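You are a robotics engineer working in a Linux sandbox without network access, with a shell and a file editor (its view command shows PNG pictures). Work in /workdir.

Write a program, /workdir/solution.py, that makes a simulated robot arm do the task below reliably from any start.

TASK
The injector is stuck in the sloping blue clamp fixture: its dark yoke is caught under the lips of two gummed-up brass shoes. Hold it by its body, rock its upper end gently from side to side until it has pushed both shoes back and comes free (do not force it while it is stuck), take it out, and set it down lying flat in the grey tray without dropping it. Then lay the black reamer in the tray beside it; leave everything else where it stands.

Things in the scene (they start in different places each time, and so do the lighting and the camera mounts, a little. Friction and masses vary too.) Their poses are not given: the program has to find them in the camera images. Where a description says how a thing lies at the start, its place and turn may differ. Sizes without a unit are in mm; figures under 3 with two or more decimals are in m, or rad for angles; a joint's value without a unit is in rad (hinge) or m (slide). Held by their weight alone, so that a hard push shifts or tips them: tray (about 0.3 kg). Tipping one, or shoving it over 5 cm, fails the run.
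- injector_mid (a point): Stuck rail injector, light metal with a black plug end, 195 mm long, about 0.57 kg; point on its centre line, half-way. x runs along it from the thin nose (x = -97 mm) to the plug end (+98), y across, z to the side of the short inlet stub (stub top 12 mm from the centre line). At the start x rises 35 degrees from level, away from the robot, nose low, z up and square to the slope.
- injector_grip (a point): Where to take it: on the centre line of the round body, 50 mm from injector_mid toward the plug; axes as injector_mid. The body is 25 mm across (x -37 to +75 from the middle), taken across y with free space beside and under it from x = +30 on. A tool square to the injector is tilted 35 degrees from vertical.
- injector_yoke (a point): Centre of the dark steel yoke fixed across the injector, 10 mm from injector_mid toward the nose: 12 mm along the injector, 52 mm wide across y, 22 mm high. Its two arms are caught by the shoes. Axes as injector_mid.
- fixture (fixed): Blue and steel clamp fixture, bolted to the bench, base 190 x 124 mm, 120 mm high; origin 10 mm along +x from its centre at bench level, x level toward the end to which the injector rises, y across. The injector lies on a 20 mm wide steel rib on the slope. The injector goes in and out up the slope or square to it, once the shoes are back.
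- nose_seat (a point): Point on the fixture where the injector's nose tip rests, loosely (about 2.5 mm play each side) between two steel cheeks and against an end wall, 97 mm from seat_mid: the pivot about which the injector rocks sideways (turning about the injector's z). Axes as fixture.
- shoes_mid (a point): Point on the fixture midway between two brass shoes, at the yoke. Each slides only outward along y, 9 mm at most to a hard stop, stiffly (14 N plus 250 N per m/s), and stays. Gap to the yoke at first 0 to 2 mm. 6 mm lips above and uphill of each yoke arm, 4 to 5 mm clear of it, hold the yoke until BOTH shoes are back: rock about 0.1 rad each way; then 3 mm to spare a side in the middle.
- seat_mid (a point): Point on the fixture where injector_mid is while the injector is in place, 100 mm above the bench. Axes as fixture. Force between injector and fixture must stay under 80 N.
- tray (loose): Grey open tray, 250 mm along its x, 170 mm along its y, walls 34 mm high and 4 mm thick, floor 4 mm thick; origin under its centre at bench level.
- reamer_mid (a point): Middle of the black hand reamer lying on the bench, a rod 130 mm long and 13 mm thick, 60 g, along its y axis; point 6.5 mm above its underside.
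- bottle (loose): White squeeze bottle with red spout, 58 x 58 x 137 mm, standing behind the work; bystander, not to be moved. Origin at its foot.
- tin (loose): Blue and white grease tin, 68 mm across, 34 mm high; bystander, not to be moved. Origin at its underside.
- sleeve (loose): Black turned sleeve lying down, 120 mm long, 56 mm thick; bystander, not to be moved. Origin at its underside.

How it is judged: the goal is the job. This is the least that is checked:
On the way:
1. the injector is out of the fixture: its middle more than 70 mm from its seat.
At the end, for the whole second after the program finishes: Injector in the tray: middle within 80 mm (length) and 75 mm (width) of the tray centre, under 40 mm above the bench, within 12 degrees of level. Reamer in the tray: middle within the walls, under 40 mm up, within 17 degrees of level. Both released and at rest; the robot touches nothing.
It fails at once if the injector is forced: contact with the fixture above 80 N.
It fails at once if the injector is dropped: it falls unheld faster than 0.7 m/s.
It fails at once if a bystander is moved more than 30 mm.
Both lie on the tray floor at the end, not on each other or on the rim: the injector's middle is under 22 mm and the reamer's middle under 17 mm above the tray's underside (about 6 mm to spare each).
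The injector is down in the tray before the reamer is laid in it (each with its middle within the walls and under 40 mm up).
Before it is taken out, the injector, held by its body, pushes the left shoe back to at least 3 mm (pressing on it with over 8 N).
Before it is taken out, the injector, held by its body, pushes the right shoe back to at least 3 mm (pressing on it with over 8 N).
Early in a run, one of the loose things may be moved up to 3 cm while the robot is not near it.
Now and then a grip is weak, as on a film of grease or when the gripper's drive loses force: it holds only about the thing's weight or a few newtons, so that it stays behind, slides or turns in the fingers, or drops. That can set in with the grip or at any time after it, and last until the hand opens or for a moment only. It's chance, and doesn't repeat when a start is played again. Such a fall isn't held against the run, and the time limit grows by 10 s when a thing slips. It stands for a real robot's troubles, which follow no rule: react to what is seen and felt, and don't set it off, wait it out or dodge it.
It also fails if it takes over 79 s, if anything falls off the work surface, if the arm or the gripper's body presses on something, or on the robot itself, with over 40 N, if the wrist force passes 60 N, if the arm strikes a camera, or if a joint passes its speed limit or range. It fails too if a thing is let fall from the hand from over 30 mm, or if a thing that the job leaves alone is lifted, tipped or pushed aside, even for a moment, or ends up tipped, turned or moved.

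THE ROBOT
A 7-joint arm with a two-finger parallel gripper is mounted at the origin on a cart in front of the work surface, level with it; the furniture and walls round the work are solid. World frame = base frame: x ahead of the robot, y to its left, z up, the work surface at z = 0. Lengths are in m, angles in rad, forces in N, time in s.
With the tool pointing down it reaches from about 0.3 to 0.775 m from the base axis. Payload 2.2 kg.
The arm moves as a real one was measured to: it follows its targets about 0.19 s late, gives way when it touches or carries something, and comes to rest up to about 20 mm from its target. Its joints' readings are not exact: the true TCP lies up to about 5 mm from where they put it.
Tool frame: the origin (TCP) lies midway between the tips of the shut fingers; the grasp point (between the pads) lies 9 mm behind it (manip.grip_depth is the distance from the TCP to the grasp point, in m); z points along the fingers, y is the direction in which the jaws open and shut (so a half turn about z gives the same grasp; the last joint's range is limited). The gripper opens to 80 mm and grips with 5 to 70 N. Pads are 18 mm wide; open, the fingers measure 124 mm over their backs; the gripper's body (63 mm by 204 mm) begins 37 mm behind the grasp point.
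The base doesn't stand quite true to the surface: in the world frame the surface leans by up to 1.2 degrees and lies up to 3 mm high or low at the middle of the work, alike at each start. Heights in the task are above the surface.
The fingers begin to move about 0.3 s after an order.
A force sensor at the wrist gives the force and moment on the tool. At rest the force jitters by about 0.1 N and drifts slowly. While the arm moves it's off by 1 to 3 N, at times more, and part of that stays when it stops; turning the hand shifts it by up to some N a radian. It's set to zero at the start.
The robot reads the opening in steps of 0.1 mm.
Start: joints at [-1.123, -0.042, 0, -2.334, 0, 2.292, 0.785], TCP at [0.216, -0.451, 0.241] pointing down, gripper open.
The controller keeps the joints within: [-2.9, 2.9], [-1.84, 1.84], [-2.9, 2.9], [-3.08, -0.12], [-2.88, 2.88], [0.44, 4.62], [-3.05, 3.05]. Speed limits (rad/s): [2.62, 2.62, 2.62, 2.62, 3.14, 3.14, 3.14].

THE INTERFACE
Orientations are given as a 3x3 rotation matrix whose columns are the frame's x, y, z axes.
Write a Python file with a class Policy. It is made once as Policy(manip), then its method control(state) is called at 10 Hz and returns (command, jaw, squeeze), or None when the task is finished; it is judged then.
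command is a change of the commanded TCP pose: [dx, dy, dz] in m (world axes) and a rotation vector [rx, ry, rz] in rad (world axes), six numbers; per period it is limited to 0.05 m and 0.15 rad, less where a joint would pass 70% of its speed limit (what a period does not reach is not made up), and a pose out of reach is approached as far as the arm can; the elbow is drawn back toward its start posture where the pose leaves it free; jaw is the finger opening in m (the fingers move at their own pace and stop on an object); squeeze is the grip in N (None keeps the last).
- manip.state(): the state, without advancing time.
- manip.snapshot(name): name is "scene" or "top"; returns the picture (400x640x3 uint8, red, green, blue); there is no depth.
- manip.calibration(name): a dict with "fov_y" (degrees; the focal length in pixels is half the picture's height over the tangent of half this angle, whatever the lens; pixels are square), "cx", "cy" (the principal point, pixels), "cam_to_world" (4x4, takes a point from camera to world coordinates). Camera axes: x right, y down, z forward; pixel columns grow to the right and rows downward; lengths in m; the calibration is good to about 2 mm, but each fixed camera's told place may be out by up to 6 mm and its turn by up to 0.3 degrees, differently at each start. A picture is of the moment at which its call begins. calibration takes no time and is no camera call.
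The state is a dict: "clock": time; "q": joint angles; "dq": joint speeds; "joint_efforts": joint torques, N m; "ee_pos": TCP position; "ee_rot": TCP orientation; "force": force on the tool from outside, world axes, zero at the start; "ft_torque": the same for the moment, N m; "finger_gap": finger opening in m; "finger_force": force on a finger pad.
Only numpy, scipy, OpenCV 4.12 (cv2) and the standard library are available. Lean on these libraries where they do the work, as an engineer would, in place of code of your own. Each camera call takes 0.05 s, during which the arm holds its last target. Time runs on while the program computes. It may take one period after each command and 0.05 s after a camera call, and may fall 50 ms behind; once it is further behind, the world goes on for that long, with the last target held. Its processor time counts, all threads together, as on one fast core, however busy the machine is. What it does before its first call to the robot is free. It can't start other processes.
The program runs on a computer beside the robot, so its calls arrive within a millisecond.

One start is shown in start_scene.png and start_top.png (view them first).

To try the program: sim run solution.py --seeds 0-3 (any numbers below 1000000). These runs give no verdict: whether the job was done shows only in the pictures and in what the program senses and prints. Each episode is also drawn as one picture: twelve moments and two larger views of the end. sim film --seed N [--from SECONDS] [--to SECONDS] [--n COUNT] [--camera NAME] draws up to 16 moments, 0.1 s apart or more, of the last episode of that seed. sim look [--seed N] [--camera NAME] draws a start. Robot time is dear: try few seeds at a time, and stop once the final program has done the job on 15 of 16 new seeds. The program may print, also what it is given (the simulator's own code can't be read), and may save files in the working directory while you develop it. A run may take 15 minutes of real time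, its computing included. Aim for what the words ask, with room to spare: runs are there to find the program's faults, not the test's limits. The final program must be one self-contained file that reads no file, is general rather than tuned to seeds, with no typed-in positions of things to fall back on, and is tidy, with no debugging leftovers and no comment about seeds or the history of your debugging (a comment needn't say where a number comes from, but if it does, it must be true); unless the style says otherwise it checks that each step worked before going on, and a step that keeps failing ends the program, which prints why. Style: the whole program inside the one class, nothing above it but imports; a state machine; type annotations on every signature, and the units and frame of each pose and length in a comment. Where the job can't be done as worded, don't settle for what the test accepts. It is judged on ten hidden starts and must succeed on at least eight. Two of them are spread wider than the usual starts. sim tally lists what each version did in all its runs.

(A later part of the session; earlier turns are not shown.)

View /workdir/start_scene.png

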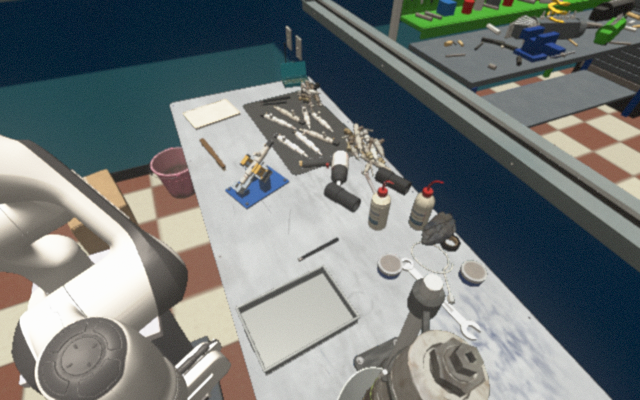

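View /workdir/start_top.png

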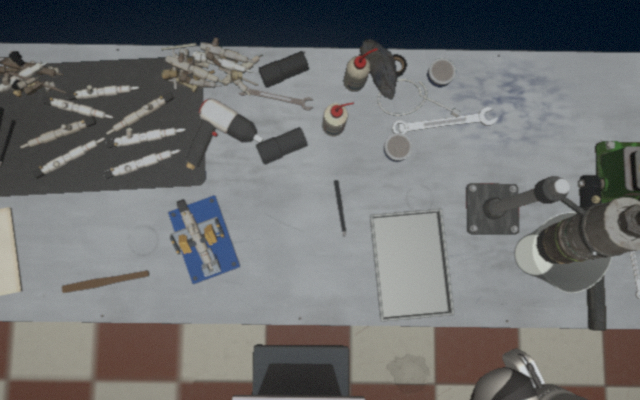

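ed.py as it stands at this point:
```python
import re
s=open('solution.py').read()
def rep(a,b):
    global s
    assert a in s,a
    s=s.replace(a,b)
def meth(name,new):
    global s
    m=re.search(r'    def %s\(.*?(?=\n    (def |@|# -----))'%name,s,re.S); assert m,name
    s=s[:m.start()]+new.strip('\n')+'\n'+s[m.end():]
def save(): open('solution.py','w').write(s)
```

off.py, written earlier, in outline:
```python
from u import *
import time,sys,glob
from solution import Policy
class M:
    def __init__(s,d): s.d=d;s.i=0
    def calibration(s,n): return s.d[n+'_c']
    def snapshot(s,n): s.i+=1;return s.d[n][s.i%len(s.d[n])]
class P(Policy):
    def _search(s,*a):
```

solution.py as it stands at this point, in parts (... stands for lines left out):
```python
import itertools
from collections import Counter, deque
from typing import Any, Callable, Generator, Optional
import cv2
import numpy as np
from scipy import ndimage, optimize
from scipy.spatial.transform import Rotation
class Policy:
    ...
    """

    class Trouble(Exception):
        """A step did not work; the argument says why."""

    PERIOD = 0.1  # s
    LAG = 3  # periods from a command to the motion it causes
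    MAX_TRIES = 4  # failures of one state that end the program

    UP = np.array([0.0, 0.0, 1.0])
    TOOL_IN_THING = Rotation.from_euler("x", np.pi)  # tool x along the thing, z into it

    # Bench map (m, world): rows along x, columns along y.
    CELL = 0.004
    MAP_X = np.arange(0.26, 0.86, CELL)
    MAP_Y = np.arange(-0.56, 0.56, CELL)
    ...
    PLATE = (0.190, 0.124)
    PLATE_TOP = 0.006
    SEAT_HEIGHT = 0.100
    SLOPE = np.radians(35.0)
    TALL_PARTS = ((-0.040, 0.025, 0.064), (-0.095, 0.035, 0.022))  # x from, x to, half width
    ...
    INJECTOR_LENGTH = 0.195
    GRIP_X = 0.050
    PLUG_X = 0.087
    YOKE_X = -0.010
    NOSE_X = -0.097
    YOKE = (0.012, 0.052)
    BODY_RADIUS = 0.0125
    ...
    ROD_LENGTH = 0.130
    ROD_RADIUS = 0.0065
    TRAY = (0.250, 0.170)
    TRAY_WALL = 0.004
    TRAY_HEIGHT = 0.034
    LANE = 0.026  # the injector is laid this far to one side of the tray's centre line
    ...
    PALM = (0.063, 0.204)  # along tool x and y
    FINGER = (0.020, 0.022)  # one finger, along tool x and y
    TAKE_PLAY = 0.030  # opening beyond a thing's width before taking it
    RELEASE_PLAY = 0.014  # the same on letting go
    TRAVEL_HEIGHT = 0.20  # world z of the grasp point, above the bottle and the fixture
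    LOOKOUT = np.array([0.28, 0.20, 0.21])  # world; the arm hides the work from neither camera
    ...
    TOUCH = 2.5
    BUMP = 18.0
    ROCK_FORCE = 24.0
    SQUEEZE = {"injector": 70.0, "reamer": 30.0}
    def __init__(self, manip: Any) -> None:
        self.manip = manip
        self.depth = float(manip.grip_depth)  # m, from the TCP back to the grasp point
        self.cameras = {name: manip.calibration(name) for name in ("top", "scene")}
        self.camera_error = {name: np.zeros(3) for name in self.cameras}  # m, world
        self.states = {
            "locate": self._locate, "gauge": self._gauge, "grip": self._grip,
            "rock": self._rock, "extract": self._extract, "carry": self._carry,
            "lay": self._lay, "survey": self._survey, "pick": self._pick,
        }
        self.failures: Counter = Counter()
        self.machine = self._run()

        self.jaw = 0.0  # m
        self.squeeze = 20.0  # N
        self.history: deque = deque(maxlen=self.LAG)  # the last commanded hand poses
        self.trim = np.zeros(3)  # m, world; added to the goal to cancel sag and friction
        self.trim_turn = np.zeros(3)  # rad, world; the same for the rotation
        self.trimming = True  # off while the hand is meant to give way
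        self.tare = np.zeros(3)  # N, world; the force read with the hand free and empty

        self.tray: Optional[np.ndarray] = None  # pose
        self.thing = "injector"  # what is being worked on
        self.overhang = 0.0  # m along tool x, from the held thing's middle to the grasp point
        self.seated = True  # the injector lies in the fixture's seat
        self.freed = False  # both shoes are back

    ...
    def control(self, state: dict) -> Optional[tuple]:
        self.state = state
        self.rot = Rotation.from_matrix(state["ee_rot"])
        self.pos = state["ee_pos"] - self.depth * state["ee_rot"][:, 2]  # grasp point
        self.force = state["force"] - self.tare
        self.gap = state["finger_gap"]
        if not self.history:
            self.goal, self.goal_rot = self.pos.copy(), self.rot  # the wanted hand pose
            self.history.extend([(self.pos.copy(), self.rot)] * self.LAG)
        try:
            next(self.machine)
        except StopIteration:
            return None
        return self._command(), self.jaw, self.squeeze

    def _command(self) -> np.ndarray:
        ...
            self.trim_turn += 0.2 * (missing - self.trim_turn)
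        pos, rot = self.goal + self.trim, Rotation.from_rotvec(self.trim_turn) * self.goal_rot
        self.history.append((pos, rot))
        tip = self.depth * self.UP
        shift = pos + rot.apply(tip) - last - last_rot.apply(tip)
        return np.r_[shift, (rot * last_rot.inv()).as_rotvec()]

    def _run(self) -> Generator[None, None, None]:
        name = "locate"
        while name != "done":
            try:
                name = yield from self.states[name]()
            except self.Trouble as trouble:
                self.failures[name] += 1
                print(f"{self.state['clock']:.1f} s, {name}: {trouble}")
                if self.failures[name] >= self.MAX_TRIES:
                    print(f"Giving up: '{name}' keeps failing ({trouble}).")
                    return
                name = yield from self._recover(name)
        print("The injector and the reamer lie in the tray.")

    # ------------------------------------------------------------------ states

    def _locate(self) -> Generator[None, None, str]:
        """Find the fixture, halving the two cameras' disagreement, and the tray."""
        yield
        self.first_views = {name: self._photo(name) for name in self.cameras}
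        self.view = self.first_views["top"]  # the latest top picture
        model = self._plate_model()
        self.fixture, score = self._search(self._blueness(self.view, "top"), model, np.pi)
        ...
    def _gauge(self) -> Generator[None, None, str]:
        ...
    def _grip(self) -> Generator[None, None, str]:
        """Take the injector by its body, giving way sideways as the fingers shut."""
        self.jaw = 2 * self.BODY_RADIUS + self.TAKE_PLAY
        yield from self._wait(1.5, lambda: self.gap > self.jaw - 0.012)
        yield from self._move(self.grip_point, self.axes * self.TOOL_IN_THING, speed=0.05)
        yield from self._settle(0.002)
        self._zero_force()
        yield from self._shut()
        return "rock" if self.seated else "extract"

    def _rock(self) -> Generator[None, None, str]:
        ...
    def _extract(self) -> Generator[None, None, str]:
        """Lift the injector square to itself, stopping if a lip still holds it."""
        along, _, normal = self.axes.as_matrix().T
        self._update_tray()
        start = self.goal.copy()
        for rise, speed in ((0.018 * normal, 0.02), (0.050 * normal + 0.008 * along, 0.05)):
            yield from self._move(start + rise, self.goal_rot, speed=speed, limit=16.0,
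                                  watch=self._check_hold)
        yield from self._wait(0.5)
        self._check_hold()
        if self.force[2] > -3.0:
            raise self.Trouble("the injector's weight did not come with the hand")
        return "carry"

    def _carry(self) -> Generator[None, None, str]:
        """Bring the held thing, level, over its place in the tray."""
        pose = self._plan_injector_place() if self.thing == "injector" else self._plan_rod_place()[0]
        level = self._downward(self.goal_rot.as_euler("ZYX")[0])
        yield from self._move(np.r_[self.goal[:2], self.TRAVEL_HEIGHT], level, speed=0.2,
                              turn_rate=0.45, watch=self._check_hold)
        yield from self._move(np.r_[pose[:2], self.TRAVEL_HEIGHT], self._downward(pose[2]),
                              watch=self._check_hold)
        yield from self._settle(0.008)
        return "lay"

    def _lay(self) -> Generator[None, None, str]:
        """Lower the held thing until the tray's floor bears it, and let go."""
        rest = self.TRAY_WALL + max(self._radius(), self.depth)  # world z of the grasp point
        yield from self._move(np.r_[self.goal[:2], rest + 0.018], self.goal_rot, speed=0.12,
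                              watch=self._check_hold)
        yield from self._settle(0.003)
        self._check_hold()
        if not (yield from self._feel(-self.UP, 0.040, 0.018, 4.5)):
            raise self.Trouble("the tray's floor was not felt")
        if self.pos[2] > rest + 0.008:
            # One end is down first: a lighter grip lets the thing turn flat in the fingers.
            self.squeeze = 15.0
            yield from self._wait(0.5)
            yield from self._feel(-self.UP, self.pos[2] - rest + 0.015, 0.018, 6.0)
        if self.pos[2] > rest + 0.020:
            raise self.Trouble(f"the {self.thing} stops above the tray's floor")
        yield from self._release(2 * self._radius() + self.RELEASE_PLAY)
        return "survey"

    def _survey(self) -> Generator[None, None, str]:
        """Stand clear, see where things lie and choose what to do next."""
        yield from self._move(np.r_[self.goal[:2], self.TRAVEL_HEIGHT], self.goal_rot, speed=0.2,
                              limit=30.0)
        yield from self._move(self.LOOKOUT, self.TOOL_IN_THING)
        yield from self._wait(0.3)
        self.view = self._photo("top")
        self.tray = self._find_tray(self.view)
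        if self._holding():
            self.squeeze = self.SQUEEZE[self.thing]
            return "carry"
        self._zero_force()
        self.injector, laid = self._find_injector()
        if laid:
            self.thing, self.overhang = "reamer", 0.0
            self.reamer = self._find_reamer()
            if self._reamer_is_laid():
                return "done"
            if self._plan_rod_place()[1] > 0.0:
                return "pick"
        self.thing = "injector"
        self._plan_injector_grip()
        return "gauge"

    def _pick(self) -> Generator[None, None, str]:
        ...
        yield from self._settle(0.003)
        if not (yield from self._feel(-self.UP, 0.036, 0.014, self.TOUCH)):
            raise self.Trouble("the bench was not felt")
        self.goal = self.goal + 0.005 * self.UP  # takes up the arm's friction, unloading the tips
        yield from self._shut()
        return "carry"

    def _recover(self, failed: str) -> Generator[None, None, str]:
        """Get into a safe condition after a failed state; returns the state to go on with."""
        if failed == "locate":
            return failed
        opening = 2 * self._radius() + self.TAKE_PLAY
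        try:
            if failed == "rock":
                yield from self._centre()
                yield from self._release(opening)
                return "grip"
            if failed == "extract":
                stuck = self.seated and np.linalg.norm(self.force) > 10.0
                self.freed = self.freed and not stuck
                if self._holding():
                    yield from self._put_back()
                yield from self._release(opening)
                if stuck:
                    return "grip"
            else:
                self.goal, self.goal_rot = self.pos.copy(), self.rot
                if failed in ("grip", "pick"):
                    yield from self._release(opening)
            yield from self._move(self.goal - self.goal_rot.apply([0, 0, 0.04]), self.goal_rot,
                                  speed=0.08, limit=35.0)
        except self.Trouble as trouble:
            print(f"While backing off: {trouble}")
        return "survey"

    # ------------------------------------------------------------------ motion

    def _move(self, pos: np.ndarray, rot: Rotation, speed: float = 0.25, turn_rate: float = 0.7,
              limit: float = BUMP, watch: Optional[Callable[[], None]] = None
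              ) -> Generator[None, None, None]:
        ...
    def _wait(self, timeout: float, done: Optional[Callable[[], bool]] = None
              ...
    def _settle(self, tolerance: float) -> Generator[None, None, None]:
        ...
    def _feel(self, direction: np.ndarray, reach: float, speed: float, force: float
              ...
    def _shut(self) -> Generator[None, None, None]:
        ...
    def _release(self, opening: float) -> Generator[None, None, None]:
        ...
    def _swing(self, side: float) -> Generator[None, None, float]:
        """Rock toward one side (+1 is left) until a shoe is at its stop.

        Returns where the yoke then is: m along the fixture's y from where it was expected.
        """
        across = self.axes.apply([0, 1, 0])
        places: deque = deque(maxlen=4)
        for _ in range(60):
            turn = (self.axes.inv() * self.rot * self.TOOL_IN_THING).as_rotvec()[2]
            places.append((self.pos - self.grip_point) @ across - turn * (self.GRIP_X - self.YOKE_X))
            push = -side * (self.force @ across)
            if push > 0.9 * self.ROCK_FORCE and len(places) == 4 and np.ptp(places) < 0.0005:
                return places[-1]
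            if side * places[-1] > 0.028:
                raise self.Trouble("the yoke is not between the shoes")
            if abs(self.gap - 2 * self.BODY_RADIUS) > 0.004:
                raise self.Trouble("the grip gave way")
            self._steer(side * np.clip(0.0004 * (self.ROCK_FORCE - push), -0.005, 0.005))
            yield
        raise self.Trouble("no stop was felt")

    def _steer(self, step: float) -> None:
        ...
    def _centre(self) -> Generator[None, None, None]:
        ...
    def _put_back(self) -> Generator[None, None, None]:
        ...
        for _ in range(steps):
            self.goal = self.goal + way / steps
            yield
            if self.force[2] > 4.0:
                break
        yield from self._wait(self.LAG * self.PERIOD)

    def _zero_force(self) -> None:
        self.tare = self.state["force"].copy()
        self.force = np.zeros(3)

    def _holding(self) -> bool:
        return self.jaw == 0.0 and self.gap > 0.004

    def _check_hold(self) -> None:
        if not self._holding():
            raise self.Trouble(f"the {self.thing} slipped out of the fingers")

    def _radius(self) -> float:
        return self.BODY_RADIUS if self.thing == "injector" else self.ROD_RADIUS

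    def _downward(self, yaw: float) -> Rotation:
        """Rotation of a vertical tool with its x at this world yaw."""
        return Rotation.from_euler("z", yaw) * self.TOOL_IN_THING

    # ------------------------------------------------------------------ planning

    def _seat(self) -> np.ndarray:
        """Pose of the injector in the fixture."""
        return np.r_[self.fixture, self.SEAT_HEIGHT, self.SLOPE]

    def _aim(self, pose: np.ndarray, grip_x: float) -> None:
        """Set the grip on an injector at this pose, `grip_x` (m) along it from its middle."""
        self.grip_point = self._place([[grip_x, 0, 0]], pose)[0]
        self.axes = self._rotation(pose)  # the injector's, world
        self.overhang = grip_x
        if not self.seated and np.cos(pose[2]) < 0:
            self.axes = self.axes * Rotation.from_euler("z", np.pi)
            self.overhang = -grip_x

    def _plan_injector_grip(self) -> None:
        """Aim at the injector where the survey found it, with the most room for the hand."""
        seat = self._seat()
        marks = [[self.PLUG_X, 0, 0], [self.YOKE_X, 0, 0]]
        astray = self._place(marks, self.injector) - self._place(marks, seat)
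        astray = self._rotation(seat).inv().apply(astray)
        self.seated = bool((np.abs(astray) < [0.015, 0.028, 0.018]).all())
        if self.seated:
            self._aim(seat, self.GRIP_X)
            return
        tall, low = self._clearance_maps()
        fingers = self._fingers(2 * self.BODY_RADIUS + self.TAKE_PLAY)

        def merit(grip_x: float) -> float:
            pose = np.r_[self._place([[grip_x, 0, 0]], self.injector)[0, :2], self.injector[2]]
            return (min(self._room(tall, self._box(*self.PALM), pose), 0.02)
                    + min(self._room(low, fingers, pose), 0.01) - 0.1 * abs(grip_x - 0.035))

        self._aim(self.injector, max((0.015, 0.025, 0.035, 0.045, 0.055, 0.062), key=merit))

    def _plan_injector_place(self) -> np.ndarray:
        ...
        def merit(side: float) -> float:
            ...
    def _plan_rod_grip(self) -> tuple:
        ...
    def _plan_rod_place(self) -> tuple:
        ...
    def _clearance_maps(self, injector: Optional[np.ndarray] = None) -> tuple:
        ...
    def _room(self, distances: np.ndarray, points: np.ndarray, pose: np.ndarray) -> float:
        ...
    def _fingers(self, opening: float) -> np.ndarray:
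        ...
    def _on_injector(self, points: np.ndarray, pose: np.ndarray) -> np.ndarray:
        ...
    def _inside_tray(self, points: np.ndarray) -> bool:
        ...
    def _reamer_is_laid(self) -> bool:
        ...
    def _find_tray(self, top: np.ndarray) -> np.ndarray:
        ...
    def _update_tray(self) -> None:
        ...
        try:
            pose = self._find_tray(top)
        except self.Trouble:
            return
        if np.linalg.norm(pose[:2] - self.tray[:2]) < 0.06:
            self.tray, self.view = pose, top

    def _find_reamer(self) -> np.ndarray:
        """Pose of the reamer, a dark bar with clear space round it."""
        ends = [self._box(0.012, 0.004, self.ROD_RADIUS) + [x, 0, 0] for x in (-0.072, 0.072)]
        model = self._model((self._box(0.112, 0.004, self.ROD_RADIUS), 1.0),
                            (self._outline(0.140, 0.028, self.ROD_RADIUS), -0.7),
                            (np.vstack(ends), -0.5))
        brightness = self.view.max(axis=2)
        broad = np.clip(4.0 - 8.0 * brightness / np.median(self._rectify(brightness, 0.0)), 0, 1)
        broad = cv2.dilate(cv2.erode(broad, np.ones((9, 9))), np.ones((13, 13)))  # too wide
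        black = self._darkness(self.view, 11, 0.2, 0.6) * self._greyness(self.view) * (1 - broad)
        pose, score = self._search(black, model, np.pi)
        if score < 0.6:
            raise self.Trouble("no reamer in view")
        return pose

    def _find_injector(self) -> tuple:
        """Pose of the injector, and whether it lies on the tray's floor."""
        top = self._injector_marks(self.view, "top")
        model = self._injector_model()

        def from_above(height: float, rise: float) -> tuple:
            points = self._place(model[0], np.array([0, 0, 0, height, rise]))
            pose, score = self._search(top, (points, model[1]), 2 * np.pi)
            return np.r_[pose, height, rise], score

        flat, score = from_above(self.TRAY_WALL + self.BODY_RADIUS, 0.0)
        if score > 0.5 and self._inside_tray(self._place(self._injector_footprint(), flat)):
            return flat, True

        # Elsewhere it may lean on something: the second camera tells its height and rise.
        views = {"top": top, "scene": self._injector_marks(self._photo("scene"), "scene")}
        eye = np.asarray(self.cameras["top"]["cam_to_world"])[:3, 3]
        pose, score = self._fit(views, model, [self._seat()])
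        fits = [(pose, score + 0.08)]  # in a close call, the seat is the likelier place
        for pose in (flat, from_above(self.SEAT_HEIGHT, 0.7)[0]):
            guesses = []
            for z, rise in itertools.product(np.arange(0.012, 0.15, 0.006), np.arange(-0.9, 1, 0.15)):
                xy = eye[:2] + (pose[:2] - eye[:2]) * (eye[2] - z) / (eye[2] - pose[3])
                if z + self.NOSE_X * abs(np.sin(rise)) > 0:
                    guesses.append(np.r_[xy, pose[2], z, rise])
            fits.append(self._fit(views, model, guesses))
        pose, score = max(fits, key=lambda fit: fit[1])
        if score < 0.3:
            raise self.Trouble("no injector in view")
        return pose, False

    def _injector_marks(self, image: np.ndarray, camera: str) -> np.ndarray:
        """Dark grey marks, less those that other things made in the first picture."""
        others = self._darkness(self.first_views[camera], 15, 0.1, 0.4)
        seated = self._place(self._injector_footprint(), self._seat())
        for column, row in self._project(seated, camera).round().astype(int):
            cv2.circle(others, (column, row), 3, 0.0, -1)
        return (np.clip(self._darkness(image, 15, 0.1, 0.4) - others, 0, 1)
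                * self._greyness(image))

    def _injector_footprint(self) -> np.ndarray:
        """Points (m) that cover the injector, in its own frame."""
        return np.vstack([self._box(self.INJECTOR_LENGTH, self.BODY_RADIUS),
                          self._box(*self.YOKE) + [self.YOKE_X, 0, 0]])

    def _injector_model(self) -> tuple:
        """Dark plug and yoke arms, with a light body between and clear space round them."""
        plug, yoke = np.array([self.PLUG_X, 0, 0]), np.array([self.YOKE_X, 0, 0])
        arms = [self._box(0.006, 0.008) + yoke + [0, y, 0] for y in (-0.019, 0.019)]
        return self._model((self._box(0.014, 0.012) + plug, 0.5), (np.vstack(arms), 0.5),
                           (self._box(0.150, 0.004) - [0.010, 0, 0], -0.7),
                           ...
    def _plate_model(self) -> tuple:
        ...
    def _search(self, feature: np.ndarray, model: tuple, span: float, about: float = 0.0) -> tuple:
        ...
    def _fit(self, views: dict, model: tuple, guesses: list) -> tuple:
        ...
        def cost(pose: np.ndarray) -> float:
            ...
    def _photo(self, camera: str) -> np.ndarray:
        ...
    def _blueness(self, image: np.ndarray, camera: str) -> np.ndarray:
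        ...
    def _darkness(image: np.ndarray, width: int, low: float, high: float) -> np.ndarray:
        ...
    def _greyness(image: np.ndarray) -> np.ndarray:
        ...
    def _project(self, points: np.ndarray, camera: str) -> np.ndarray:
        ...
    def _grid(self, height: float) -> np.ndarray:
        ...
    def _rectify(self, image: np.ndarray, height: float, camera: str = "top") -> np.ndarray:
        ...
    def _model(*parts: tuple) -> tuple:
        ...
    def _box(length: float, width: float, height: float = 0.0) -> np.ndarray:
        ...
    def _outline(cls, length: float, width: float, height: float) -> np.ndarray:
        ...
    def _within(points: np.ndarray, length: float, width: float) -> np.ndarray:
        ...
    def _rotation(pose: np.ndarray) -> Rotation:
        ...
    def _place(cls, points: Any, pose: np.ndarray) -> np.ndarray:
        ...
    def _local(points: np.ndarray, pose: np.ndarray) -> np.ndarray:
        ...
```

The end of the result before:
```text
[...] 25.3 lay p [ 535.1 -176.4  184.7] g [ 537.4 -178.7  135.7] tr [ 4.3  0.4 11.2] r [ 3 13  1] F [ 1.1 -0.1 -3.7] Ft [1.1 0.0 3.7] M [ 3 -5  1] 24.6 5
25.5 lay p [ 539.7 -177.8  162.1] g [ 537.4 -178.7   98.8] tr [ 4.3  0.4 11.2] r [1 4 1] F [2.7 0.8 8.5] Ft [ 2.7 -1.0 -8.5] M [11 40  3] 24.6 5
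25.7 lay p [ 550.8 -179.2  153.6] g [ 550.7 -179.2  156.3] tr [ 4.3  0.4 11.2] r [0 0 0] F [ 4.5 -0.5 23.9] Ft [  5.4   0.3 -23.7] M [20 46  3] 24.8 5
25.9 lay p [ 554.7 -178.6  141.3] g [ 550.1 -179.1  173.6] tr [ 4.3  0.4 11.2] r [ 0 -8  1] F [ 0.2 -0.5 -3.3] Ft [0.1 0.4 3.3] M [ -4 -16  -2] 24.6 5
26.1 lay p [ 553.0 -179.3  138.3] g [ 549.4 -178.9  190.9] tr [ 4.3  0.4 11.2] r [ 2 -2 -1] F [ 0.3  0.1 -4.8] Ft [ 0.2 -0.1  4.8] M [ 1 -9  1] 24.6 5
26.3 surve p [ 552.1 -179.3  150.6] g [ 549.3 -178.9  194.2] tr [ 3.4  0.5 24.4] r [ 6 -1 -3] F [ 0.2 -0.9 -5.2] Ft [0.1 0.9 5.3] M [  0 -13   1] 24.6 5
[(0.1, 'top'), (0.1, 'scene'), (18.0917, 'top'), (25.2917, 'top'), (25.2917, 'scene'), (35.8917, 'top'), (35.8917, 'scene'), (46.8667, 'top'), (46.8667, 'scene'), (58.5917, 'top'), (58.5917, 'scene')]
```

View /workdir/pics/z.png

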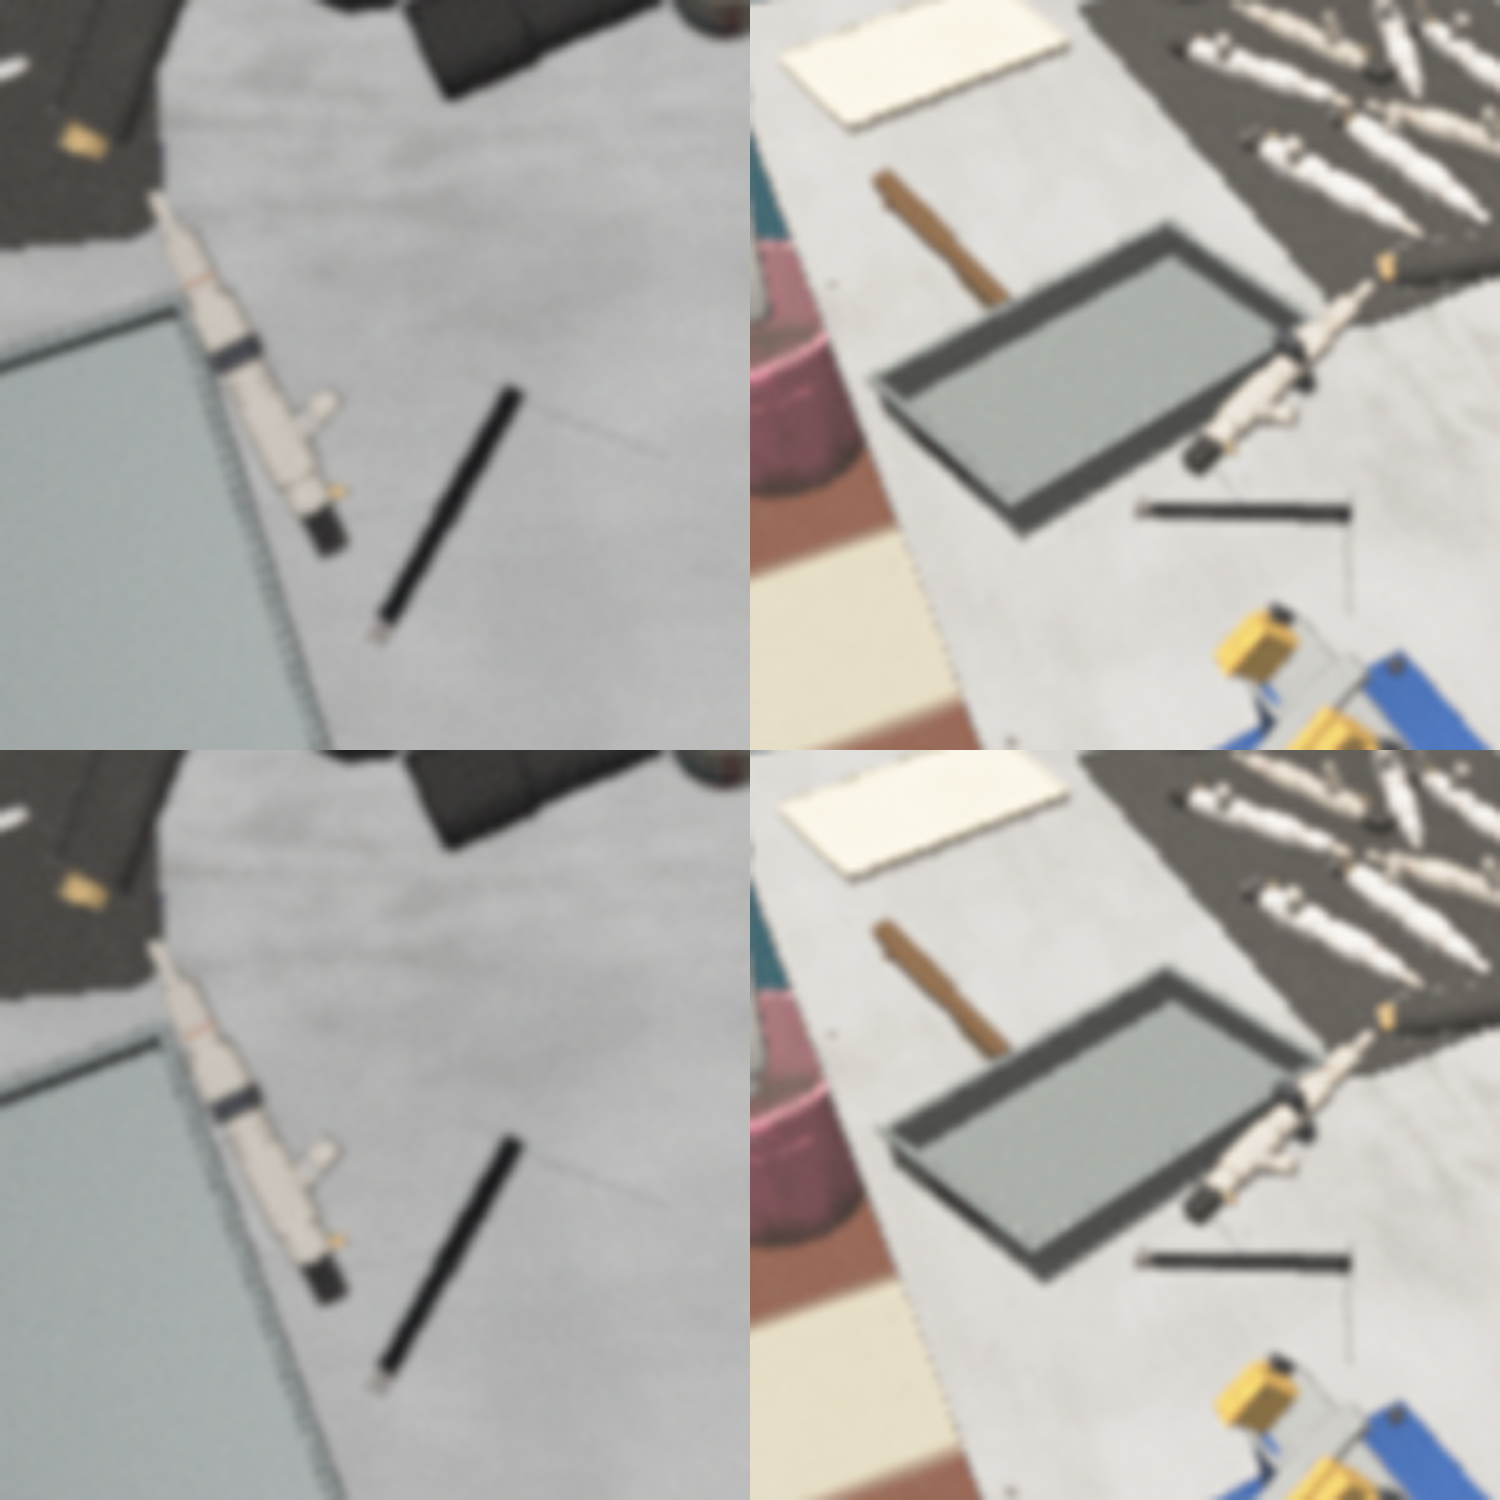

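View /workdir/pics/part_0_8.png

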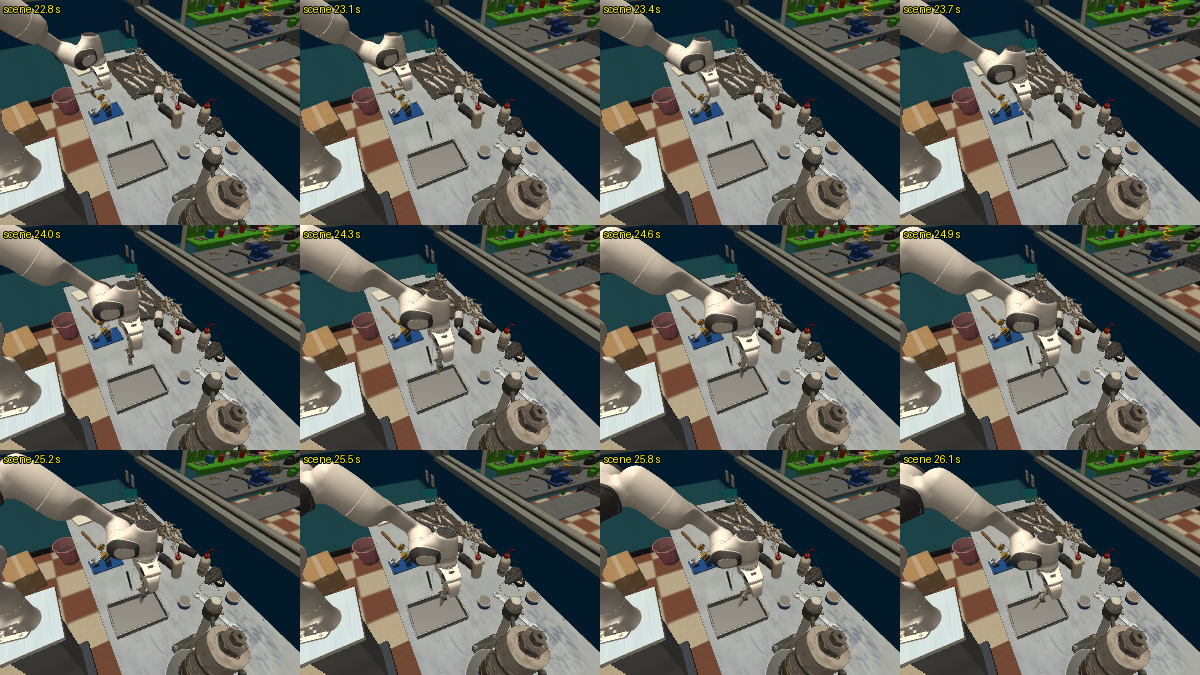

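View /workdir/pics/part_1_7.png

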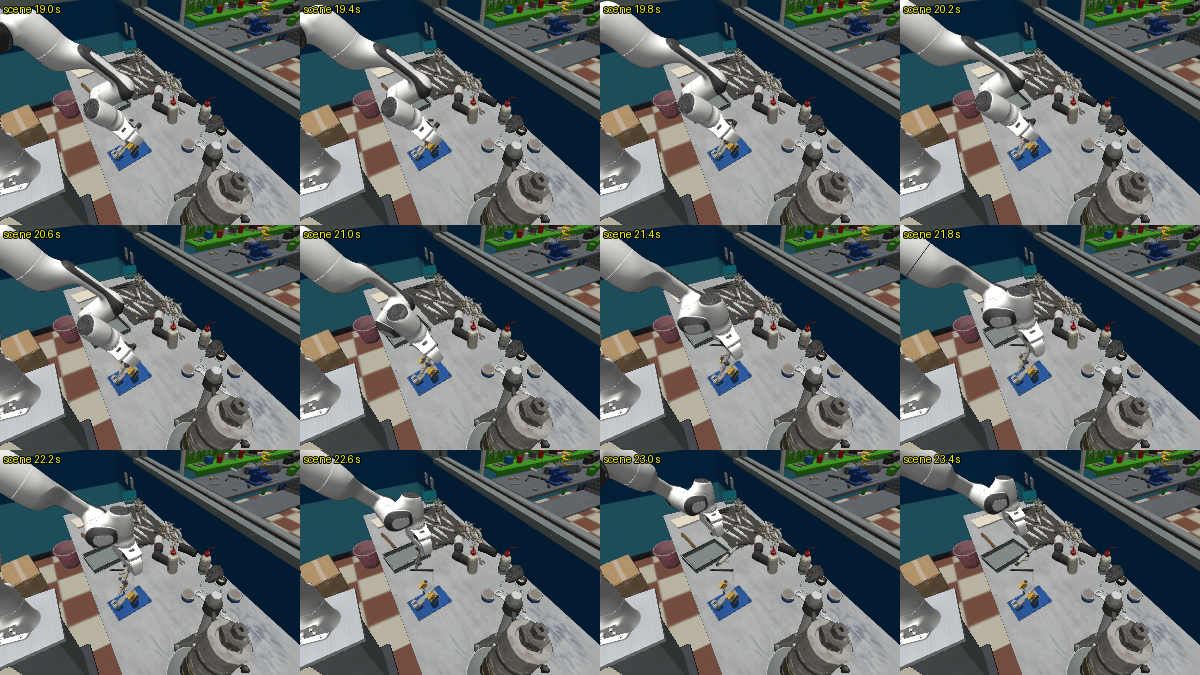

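```bash
cd /workdir; python3 - <<'E'
import pickle,glob,numpy as np
np.set_printoptions(precision=2,suppress=True)
for f in glob.glob('logs/*.pk'):
    L=pickle.load(open(f,'rb'))['log']
    i=next(i for i in range(len(L)) if L[i]['cur']=='grip' and L[i]['jaw']==0)
    j=next(i for i in range(len(L)) if L[i]['cur']=='carry')
    W=lambda s:np.mean([np.r_[l['force']@l['ee_rot'],l['ft_torque']@l['ee_rot']] for l in s],0)
    d=W(L[j-3:j+1])-W(L[i:i+3])
    e=[k for k in range(len(L)) if L[k]['cur']=='extract']
    print(f,d,'M',round(d[4]-.195*d[0],3),np.array([ (lambda d:d[4]-.195*d[0])(W([l])-W(L[i:i+3])) for l in L[j-14:j+1]]))
E
```

```text
logs/4328053.pk [-3.16 -0.25  4.67  0.02 -0.45 -0.  ] M 0.168 [0.24 0.27 0.2  0.3  0.26 0.11 0.27 0.21 0.32 0.15 0.15 0.2  0.2  0.14
 0.12]
logs/4440521.pk [-3.42 -0.22  4.6   0.   -0.43 -0.01] M 0.233 [0.41 0.37 0.36 0.14 0.16 0.21 0.25 0.29 0.05 0.24 0.23 0.3  0.16 0.24
 0.23]
logs/4298798.pk [-3.1  -0.28  4.56  0.01 -0.43  0.01] M 0.175 [-0.25  0.02  0.2   0.46  0.48  0.52  0.44  0.12  0.22  0.2   0.18  0.17
  0.26  0.12  0.15]
logs/4452069.pk [-3.24 -0.01  4.56  0.04 -0.42 -0.01] M 0.207 [0.36 0.24 0.33 0.43 0.08 0.31 0.22 0.31 0.16 0.03 0.23 0.35 0.09 0.17
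 0.21]
logs/4442062.pk [-2.72  0.01  4.52  0.04 -0.39 -0.01] M 0.139 [0.4  0.34 0.36 0.44 0.36 0.38 0.34 0.06 0.48 0.24 0.29 0.22 0.04 0.21
 0.08]
logs/4268281.pk [-2.85 -0.09  4.4   0.01 -0.45  0.01] M 0.106 [0.15 0.2  0.38 0.3  0.21 0.28 0.14 0.21 0.36 0.3  0.16 0.04 0.11 0.16
 0.12]
logs/4188961.pk [-2.6   0.09  4.29 -0.02 -0.43 -0.  ] M 0.075 [0.32 0.33 0.37 0.41 0.32 0.25 0.14 0.19 0.08 0.26 0.21 0.04 0.11 0.1
 0.06]
logs/4459900.pk [-2.93 -0.05  4.52 -0.   -0.44 -0.  ] M 0.129 [ 0.31  0.24  0.32  0.27  0.14  0.22  0.13  0.15  0.15 -0.01  0.06  0.1
  0.14  0.12  0.15]
logs/4192776.pk [-2.9   0.01  4.34  0.   -0.43  0.  ] M 0.14 [0.2  0.29 0.23 0.25 0.2  0.32 0.14 0.15 0.24 0.15 0.16 0.17 0.15 0.1
 0.14]
logs/4448424.pk [-2.97  0.    3.59 -0.03 -0.61 -0.04] M -0.035 [-0.    0.06 -0.07  0.02  0.03  0.02  0.13 -0.06 -0.03  0.06 -0.15  0.01
 -0.06 -0.06 -0.03]
logs/4157518.pk [-2.72  0.21  4.71  0.04 -0.41 -0.01] M 0.117 [ 0.3   0.23  0.47  0.37 -0.04  0.18  0.16  0.23  0.05  0.2  -0.07  0.09
  0.08  0.14  0.15]
```

```bash
cd /workdir; python3 - <<'E'
from ed import *
rep('''    LOOKOUT =''','''    EXIT_HEIGHT = 0.26  # the same over the fixture, which even a dangling injector then clears
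    SENSOR_ARM = 0.195  # from the force sensor to the grasp point, along tool z
    LOOKOUT =''')
rep('''    SQUEEZE =''','''    LEAST_WEIGHT = 4.5  # of the injector, when the hand bears all of it
    SQUEEZE =''')
rep('''        self.tare = np.zeros(3)  # N, world; the force read with the hand free and empty
''','''        self.readings: deque = deque(maxlen=4)  # the last force (N) and moment (N m), world
        self.tare = np.zeros(6)  # the same with the hand free and empty
''')
rep('''        self.force = state["force"] - self.tare
''','''        self.readings.append(np.r_[state["force"], state["ft_torque"]])
        self.force = state["force"] - self.tare[:3]
''')
rep('''        self.tare = self.state["force"].copy()
''','''        self.tare = np.mean(self.readings, axis=0)
''')
rep('''        self.failures: Counter = Counter()
''','')
meth('_run','''
    def _run(self) -> Generator[None, None, None]:
        tries: Counter = Counter()
        name, reason = "locate", ""
        while name != "done":
            tries[name, self.thing] += 1
            if tries[name, self.thing] > self.MAX_TRIES:
                print(f"Giving up at '{name}' with the {self.thing}: {reason}.")
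                return
            try:
                name = yield from self.states[name]()
                reason = reason or "it does not come to lie in the tray"
            except self.Trouble as trouble:
                reason = str(trouble)
                print(f"{self.state['clock']:.1f} s, {name}: {reason}")
                name = yield from self._recover(name)
        print("The injector and the reamer lie in the tray.")
''')
rep("MAX_TRIES = 4  # failures of one state that end the program","MAX_TRIES = 4  # times that a state may be tried with one thing")
rep('''        self.jaw = 2 * self.BODY_RADIUS + self.TAKE_PLAY
        yield from self._wait(1.5, lambda: self.gap > self.jaw - 0.012)
        yield from self._move(self.grip_point, self.axes * self.TOOL_IN_THING, speed=0.05)
''','''        self.jaw = self.opening
        yield from self._wait(1.5, lambda: self.gap > self.jaw - 0.006)
        yield from self._move(self.grip_point, self.axes * self.TOOL_IN_THING, speed=0.04,
                              limit=10.0)
''')
rep('''watch=self._check_hold)
        yield from self._wait(0.5)
        self._check_hold()
        if self.force[2] > -3.0:
            raise self.Trouble("the injector's weight did not come with the hand")
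''','''watch=self._check_grip)
        yield from self._wait(0.6)
        self._check_load()
''')
rep('''        yield from self._move(np.r_[self.goal[:2], self.TRAVEL_HEIGHT], level, speed=0.2,
                              turn_rate=0.45, watch=self._check_hold)
''','''        clear = np.r_[self.goal[:2], self.TRAVEL_HEIGHT]
        if self.seated:
            clear = self._place([[0.045, 0, self.EXIT_HEIGHT]], self.fixture)[0]
            self.seated = False
        yield from self._move(clear, level, speed=0.2, turn_rate=0.45, watch=self._check_hold)
''')
meth('_lay','''
    def _lay(self) -> Generator[None, None, str]:
        """Lower the held thing until the tray's floor bears it, and let go."""
        rest = self.TRAY_WALL + max(self._radius(), self.depth)  # world z of the grasp point
        fast = 0.06 if self.thing == "injector" else 0.09
        if not (yield from self._feel(-self.UP, self.goal[2] - rest - 0.016, fast, 4.5)):
            yield from self._settle(0.003)
            self._check_hold()
            if not (yield from self._feel(-self.UP, 0.040, 0.018, 4.5)):
                raise self.Trouble("the tray's floor was not felt")
        if self.pos[2] > rest + 0.008:
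            # One end is down first: a lighter grip lets the thing turn flat in the fingers.
            self.squeeze = 15.0
            if self.thing == "injector" and self.pos[2] > rest + 0.035:
                yield from self._tip_down()
            yield from self._wait(0.5)
            yield from self._feel(-self.UP, self.pos[2] - rest + 0.015, 0.018, 6.0)
        if self.pos[2] > rest + 0.020:
            raise self.Trouble(f"the {self.thing} stops above the tray's floor")
        yield from self._release(2 * self._radius() + self.RELEASE_PLAY)
        return "survey"
''')
rep('''    def _zero_force(self)''','''    def _tip_down(self) -> Generator[None, None, None]:
        """Lay over an injector that has turned in the fingers and just touched down nose first."""
        forward = self.goal_rot.apply([np.sign(self.overhang), 0, 0])  # from nose to plug
        height = self.pos[2] - self.TRAY_WALL
        length = max(abs(self.overhang) - self.NOSE_X, height)  # m, nose to grasp point
        steep = np.arcsin(height / length)
        nose = np.r_[self.goal[:2] - 0.93 * length * forward[:2], self.TRAY_WALL]

        def on_arc(angle: float) -> np.ndarray:
            return nose + length * (np.cos(angle) * forward + np.sin(angle) * self.UP)

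        for pos in (self.goal + 0.02 * self.UP, on_arc(steep) + 0.02 * self.UP):
            yield from self._move(pos, self.goal_rot, speed=0.1, limit=35.0, watch=self._check_hold)
        yield from self._settle(0.004)
        self.trimming = False
        angle = steep
        for _ in range(60):
            if self.force[2] < 6.0:
                angle -= 0.04
            self.goal = on_arc(angle) + self.UP * max(0.0, 0.02 - 0.2 * (steep - angle))
            yield
            self._check_hold()
            if self.goal[2] < self.TRAY_WALL + self.BODY_RADIUS + 0.012:
                return
        raise self.Trouble("the injector does not turn flat")

    def _zero_force(self)''')
rep('''    def _radius(self)''','''    def _check_grip(self) -> None:
        """The fingers still press firmly on the injector's body."""
        if (abs(self.gap - 2 * self.BODY_RADIUS) > 0.004
                or self.state["finger_force"] < 0.3 * self.squeeze):
            raise self.Trouble("the grip gave way")

    def _check_load(self) -> None:
        """The hand bears the injector's whole weight, as far from the fingers as it should."""
        wrench = (np.mean(self.readings, axis=0) - self.tare).reshape(2, 3)
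        force, moment, down = self.rot.inv().apply(np.vstack([wrench, -self.UP]))  # tool frame
        weight = force[2] / down[2]
        if weight < self.LEAST_WEIGHT:
            raise self.Trouble("the injector's weight did not come with the hand")
        if abs(moment[1] - weight * (self.SENSOR_ARM * down[0] + self.overhang * down[2])) > 0.16:
            raise self.Trouble("the injector turned in the fingers")

    def _radius(self)''')
rep('''            if abs(self.gap - 2 * self.BODY_RADIUS) > 0.004:
                raise self.Trouble("the grip gave way")
            self._steer''','''            self._check_grip()
            self._steer''')
meth('_recover','''
    def _recover(self, failed: str) -> Generator[None, None, str]:
        """Get into a safe condition after a failed state; returns the state to go on with."""
        if failed == "locate":
            return failed
        opening = 2 * self._radius() + self.TAKE_PLAY
        try:
            if failed == "rock":
                yield from self._centre()
                yield from self._release(opening)
                return "grip"
            if failed == "extract":
                if np.linalg.norm(self.force) > 12.0:
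                    self.freed = False
                back = self._holding() and (yield from self._put_back())
                yield from self._release(opening)
                if back and self.seated:
                    return "grip"
            else:
                yield from self._halt()
                if failed in ("grip", "pick"):
                    yield from self._release(max(self.gap + 0.010, self.jaw))
            yield from self._move(self.goal - self.goal_rot.apply([0, 0, 0.04]), self.goal_rot,
                                  speed=0.08, limit=35.0)
        except self.Trouble as trouble:
            print(f"While backing off: {trouble}")
        return "survey"
''')
meth('_put_back','''
    def _put_back(self) -> Generator[None, None, bool]:
        """Lower the injector until something bears it; true if it is back where it was taken."""
        way = self.grip_point - self.goal
        steps = int(np.linalg.norm(way) / 0.003) + 1
        for _ in range(steps):
            self.goal = self.goal + way / steps
            yield
            if self.force[2] > 4.0:
                break
        yield from self._wait(0.6)
        return bool(np.linalg.norm(self.pos - self.grip_point) < 0.008)

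    def _halt(self) -> Generator[None, None, None]:
        """Stop: where the hand is if it presses on something, or else where it was last sent."""
        self.trimming = False
        if np.linalg.norm(self.force) > 8.0:
            self.goal, self.goal_rot = self.pos.copy(), self.rot
        yield from self._wait(self.LAG * self.PERIOD)
''')
rep('''        self.injector, laid = self._find_injector()
        if laid:
            self.thing, self.overhang = "reamer", 0.0
            self.reamer = self._find_reamer()
''','''        self.reamer = self._find_reamer()
        self.injector, laid = self._find_injector()
        if laid:
            if self.reamer is None:
                raise self.Trouble("no reamer in view")
            self.thing, self.overhang = "reamer", 0.0
''')
rep('''    def _find_reamer(self) -> np.ndarray:
        """Pose of the reamer, a dark bar with clear space round it."""''','''    def _find_reamer(self) -> Optional[np.ndarray]:
        """Pose of the reamer, a dark bar with clear space round it; None if it is hidden."""''')
rep('''        if score < 0.6:
            raise self.Trouble("no reamer in view")
        return pose
''','''        return pose if score > 0.6 else None
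''')
rep('''    def _aim(self, pose: np.ndarray, grip_x: float) -> None:
        """Set the grip on an injector at this pose, `grip_x` (m) along it from its middle."""
''','''    def _aim(self, pose: np.ndarray, grip_x: float, play: float = TAKE_PLAY) -> None:
        """Set the grip on an injector at this pose, `grip_x` (m) along it from its middle."""
        self.opening = 2 * self.BODY_RADIUS + play  # m
''')
rep('''        fingers = self._fingers(2 * self.BODY_RADIUS + self.TAKE_PLAY)

        def merit(grip_x: float) -> float:
''','''
        def merit(grip: tuple) -> float:
            grip_x, play = grip
            fingers = self._fingers(2 * self.BODY_RADIUS + play)
''')
rep('''                    + min(self._room(low, fingers, pose), 0.01) - 0.1 * abs(grip_x - 0.035))

        self._aim(self.injector, max((0.015, 0.025, 0.035, 0.045, 0.055, 0.062), key=merit))
''','''                    + min(self._room(low, fingers, pose), 0.005)
                    + 0.2 * play - 0.1 * abs(grip_x - 0.035))

        grips = itertools.product(np.arange(0.015, 0.066, 0.01), (self.TAKE_PLAY, self.RELEASE_PLAY))
        self._aim(self.injector, *max(grips, key=merit))
''')
meth('_find_injector','''
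    def _find_injector(self) -> tuple:
        """Pose of the injector, and whether it lies flat on the tray's floor."""
        views = {"top": self._injector_marks(self.view, "top")}

        def from_above(model: tuple, height: float, rise: float) -> tuple:
            points = self._place(model[0], np.array([0, 0, 0, height, rise]))
            pose, score = self._search(views["top"], (points, model[1]), 2 * np.pi)
            return np.r_[pose, height, rise], score

        flat, rolled = self._injector_models()
        lying, score = from_above(flat, self.TRAY_WALL + self.BODY_RADIUS, 0.0)
        if score > 0.6 and self._inside_tray(self._place(self._injector_footprint(), lying)):
            return lying, True

        # Elsewhere it may lean on something: the second camera tells its height and rise.
        views["scene"] = self._injector_marks(self._photo("scene"), "scene")
        eye = np.asarray(self.cameras["top"]["cam_to_world"])[:3, 3]
        pose, score = self._fit(views, flat, [self._seat()])
        fits = [(pose, score + 0.08)]  # in a close call, the seat is the likelier place
        for model, pose in ((flat, lying), (flat, from_above(flat, self.SEAT_HEIGHT, 0.7)[0]),
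                            (rolled, from_above(rolled, 0.03, 0.0)[0])):
            guesses = []
            for z, rise in itertools.product(np.arange(0.012, 0.15, 0.006), np.arange(-0.9, 1, 0.15)):
                xy = eye[:2] + (pose[:2] - eye[:2]) * (eye[2] - z) / (eye[2] - pose[3])
                if z + self.NOSE_X * abs(np.sin(rise)) > 0:
                    guesses.append(np.r_[xy, pose[2], z, rise])
            fits.append(self._fit(views, model, guesses))
        pose, score = max(fits, key=lambda fit: fit[1])
        if score < 0.35:
            raise self.Trouble("no injector in view")
        return pose, False
''')
meth('_injector_marks','''
    def _injector_marks(self, image: np.ndarray, camera: str) -> np.ndarray:
        """Dark grey marks, less the reamer and those that other things made at the start."""
        others = self._darkness(self.first_views[camera], 15, 0.1, 0.4)
        covers = [(self._place(self._injector_footprint(), self._seat()), 0.0)]
        if self.reamer is not None:
            rod = self._box(self.ROD_LENGTH, 0.004, self.ROD_RADIUS)
            covers.append((self._place(rod, self.reamer), 1.0))
        for points, value in covers:
            for column, row in self._project(points, camera).round().astype(int):
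                cv2.circle(others, (column, row), 3, value, -1)
        return np.clip(self._darkness(image, 15, 0.1, 0.4) - others, 0, 1) * self._greyness(image)
''')
meth('_injector_model','''
    def _injector_models(self) -> tuple:
        """The injector with its yoke level, and rolled onto one end of its yoke.

        The plug and the yoke are dark, with a light body between and clear space round them.
        """
        plug, yoke = np.array([self.PLUG_X, 0, 0]), np.array([self.YOKE_X, 0, 0])
        common = ((self._box(0.014, 0.012) + plug, 0.5),
                  (self._outline(0.036, 0.034, 0.0) + plug, -0.3),
                  (self._box(0.060, 0.004) + (plug + yoke) / 2, -0.35),
                  (self._box(0.050, 0.004) + (yoke + [self.NOSE_X, 0, 0]) / 2, -0.35))
        arms = np.vstack([self._box(0.006, 0.008) + [0, y, 0] for y in (-0.019, 0.019)])
        flat = self._model(*common, (arms + yoke, 0.5), (self._box(0.006, 0.004) + yoke, -0.2),
                           (self._outline(0.026, 0.066, 0.0) + yoke, -0.3))
        rolled = self._model(*common, (self._box(0.006, 0.014, 0.022) + yoke, 0.45),
                             (self._outline(0.028, 0.040, 0.022) + yoke, -0.4))
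        return flat, rolled
''')
save()
E
cat > off2.py <<'E'
from off import *
for k in range(0,36,2):
    d=load(k);p=P(M(d));p.sc=[];list(p._locate());p.reamer=p._find_reamer();p.sc=[];p.injector,l=p._find_injector();p._plan_injector_grip();print(k,np.array(p.sc),p.seated)
for f in sorted(glob.glob('logs/*.pk')):
    D=pickle.load(open(f,'rb'));Q=D['pics']
    d=dict(top=[Q[0][2]],scene=[Q[1][2]],top_c=D['cam']['top'],scene_c=D['cam']['scene']);p=P(M(d));p.sc=[];list(p._locate())
    for i,q in enumerate(Q):
        if i>2 and q[1]=='top' and D['log'][0] and [l for l in D['log'] if abs(l['clock']-q[0])<.06][0]['pos'][0]<.35:
            p.view=q[2].astype(np.float32);d['scene']=[Q[i+1][2] if i+1<len(Q) and Q[i+1][1]=='scene' else Q[1][2]]
            p.sc=[];p.tray=p._find_tray(p.view);p.reamer=p._find_reamer()
            try:
                p.injector,l=p._find_injector()
                if not l: p._plan_injector_grip()
                print(f,round(q[0]),np.array(p.sc),l,p.injector*[1e3,1e3,57,1e3,57],p.overhang,p.opening)
            except Exception as e: print(f,np.array(p.sc),e)
E
OMP_NUM_THREADS=1 python3 off2.py
```

```text
0 [ 0.71 -0.57  0.7   0.75 -0.57 -0.57 -0.54] True
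2 [ 0.57 -0.64  0.68  0.61 -0.34 -0.64 -0.47] True
4 [ 0.62 -0.5   0.64  0.73 -0.37 -0.56 -0.54] True
6 [ 0.67 -0.64  0.69  0.71 -0.64 -0.64 -0.55] True
8 [ 0.64 -0.62  0.66  0.75 -0.62 -0.62 -0.56] True
10 [ 0.64 -0.66  0.7   0.67 -0.66 -0.66 -0.6 ] True
12 [ 0.7  -0.63  0.71  0.76 -0.63 -0.63 -0.52] True
14 [ 0.66 -0.64  0.67  0.76 -0.5  -0.64 -0.55] True
16 [ 0.67 -0.56  0.67  0.79 -0.56 -0.56 -0.57] True
18 [ 0.65 -0.62  0.73  0.69 -0.62 -0.62 -0.5 ] True
20 [ 0.69 -0.64  0.7   0.78 -0.64 -0.64 -0.56] True
22 [ 0.69 -0.62  0.71  0.73 -0.62 -0.62 -0.53] True
24 [ 0.73 -0.63  0.73  0.79 -0.63 -0.63 -0.49] True
26 [ 0.69 -0.63  0.74  0.78 -0.63 -0.63 -0.57] True
28 [ 0.69 -0.63  0.67  0.79 -0.63 -0.61 -0.53] True
30 [ 0.61 -0.58  0.71  0.63 -0.58 -0.58 -0.59] True
32 [ 0.73 -0.59  0.72  0.82 -0.59 -0.59 -0.57] True
34 [ 0.68 -0.67  0.68  0.8  -0.67 -0.67 -0.46] True
logs/4157518.pk 26 [ 0.73  0.93  0.89 -0.03  0.52  0.83 -0.69 -0.42 -0.61] False [452.77  46.55  15.42  17.13   5.96] 0.035 0.055
logs/4157518.pk 46 [0.73 0.93 0.91] True [455.07 185.3    2.27  16.5    0.  ] 0.035 0.055
logs/4157518.pk 61 [0.73 0.9  0.9 ] True [455.59 186.17   1.77  16.5    0.  ] 0.035 0.055
logs/4188961.pk 31 [0.74 0.91 0.91] True [ 558.   -122.      5.39   16.5     0.  ] 0.05 0.055
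logs/4188961.pk 48 [0.74 0.89 0.91] True [ 558.02 -122.03    5.38   16.5     0.  ] 0.05 0.055
logs/4192776.pk 29 [ 0.83  0.92  0.44 -0.31  0.43  0.45 -0.22 -0.22 -0.23] False [457.8  210.6    0.82  93.53  31.69] 0.05 0.055
logs/4192776.pk 36 [ 0.83  0.92  0.44 -0.31  0.43  0.46 -0.22 -0.23 -0.23] False [458.09 210.8    1.55  93.11  32.74] 0.05 0.055
logs/4192776.pk 43 [ 0.83  0.93  0.43 -0.3   0.42  0.45 -0.22 -0.22 -0.23] False [456.99 202.31   5.78  99.29  30.75] 0.05 0.055
logs/4268281.pk 30 [0.74 0.93 0.91] True [ 586.86 -216.07   -2.73   16.5     0.  ] 0.05 0.055
logs/4268281.pk 47 [0.75 0.9  0.91] True [ 587.11 -216.23   -3.4    16.5     0.  ] 0.05 0.055
logs/4298798.pk 32 [0.79 0.94 0.9 ] True [ 529.38 -100.46  -13.21   16.5     0.  ] 0.05 0.055
logs/4298798.pk 46 [0.79 0.94 0.9 ] True [ 529.51 -100.45  -13.18   16.5     0.  ] 0.05 0.055
logs/4328053.pk 29 [0.8  0.92 0.85] True [533.12 134.61   4.66  16.5    0.  ] 0.05 0.055
logs/4328053.pk 39 [0.8  0.92 0.85] True [533.02 134.63   4.49  16.5    0.  ] 0.05 0.055
logs/4328053.pk 54 [0.8  0.92 0.85] True [533.06 134.62   4.55  16.5    0.  ] 0.05 0.055
logs/4440521.pk 30 [0.78 0.93 0.78] True [480.45 202.98  -2.22  16.5    0.  ] 0.05 0.055
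logs/4440521.pk 46 [0.78 0.95 0.78] True [480.42 202.84  -2.18  16.5    0.  ] 0.05 0.055
logs/4442062.pk 32 [0.73 0.92 0.86] True [ 625.1  -145.1    -4.92   16.5     0.  ] 0.05 0.055
logs/4442062.pk 47 [0.72 0.93 0.86] True [ 624.93 -145.07   -4.87   16.5     0.  ] 0.05 0.055
logs/4448424.pk 25 [ 0.83  0.93  0.66 -0.09  0.48  0.85 -0.56 -0.49 -0.77] False [ 586.43  200.61 -150.53   16.69   -6.8 ] -0.035 0.055
logs/4448424.pk 36 [ 0.82  0.93  0.67 -0.08  0.48  0.81 -0.56 -0.53 -0.73] False [ 586.92  200.22 -150.79   17.57   -7.5 ] -0.035 0.055
logs/4448424.pk 47 [ 0.82  0.92  0.67 -0.08  0.48  0.81 -0.56 -0.53 -0.73] False [ 587.01  200.   -150.95   18.14   -7.82] -0.035 0.055
logs/4448424.pk 59 [ 0.82  0.93  0.66 -0.1   0.48  0.81 -0.55 -0.51 -0.73] False [ 586.99  199.99 -150.92   18.22   -7.79] -0.035 0.055
logs/4452069.pk 31 [0.86 0.92 0.91] True [445.93 153.45 -10.68  16.5    0.  ] 0.05 0.055
logs/4452069.pk 47 [0.86 0.94 0.9 ] True [445.94 153.42 -10.67  16.5    0.  ] 0.05 0.055
logs/4459900.pk 31 [0.87 0.94 0.91] True [490.09 211.8    4.95  16.5    0.  ] 0.05 0.055
logs/4459900.pk 47 [0.87 0.93 0.91] True [490.09 211.77   5.    16.5    0.  ] 0.05 0.055
```

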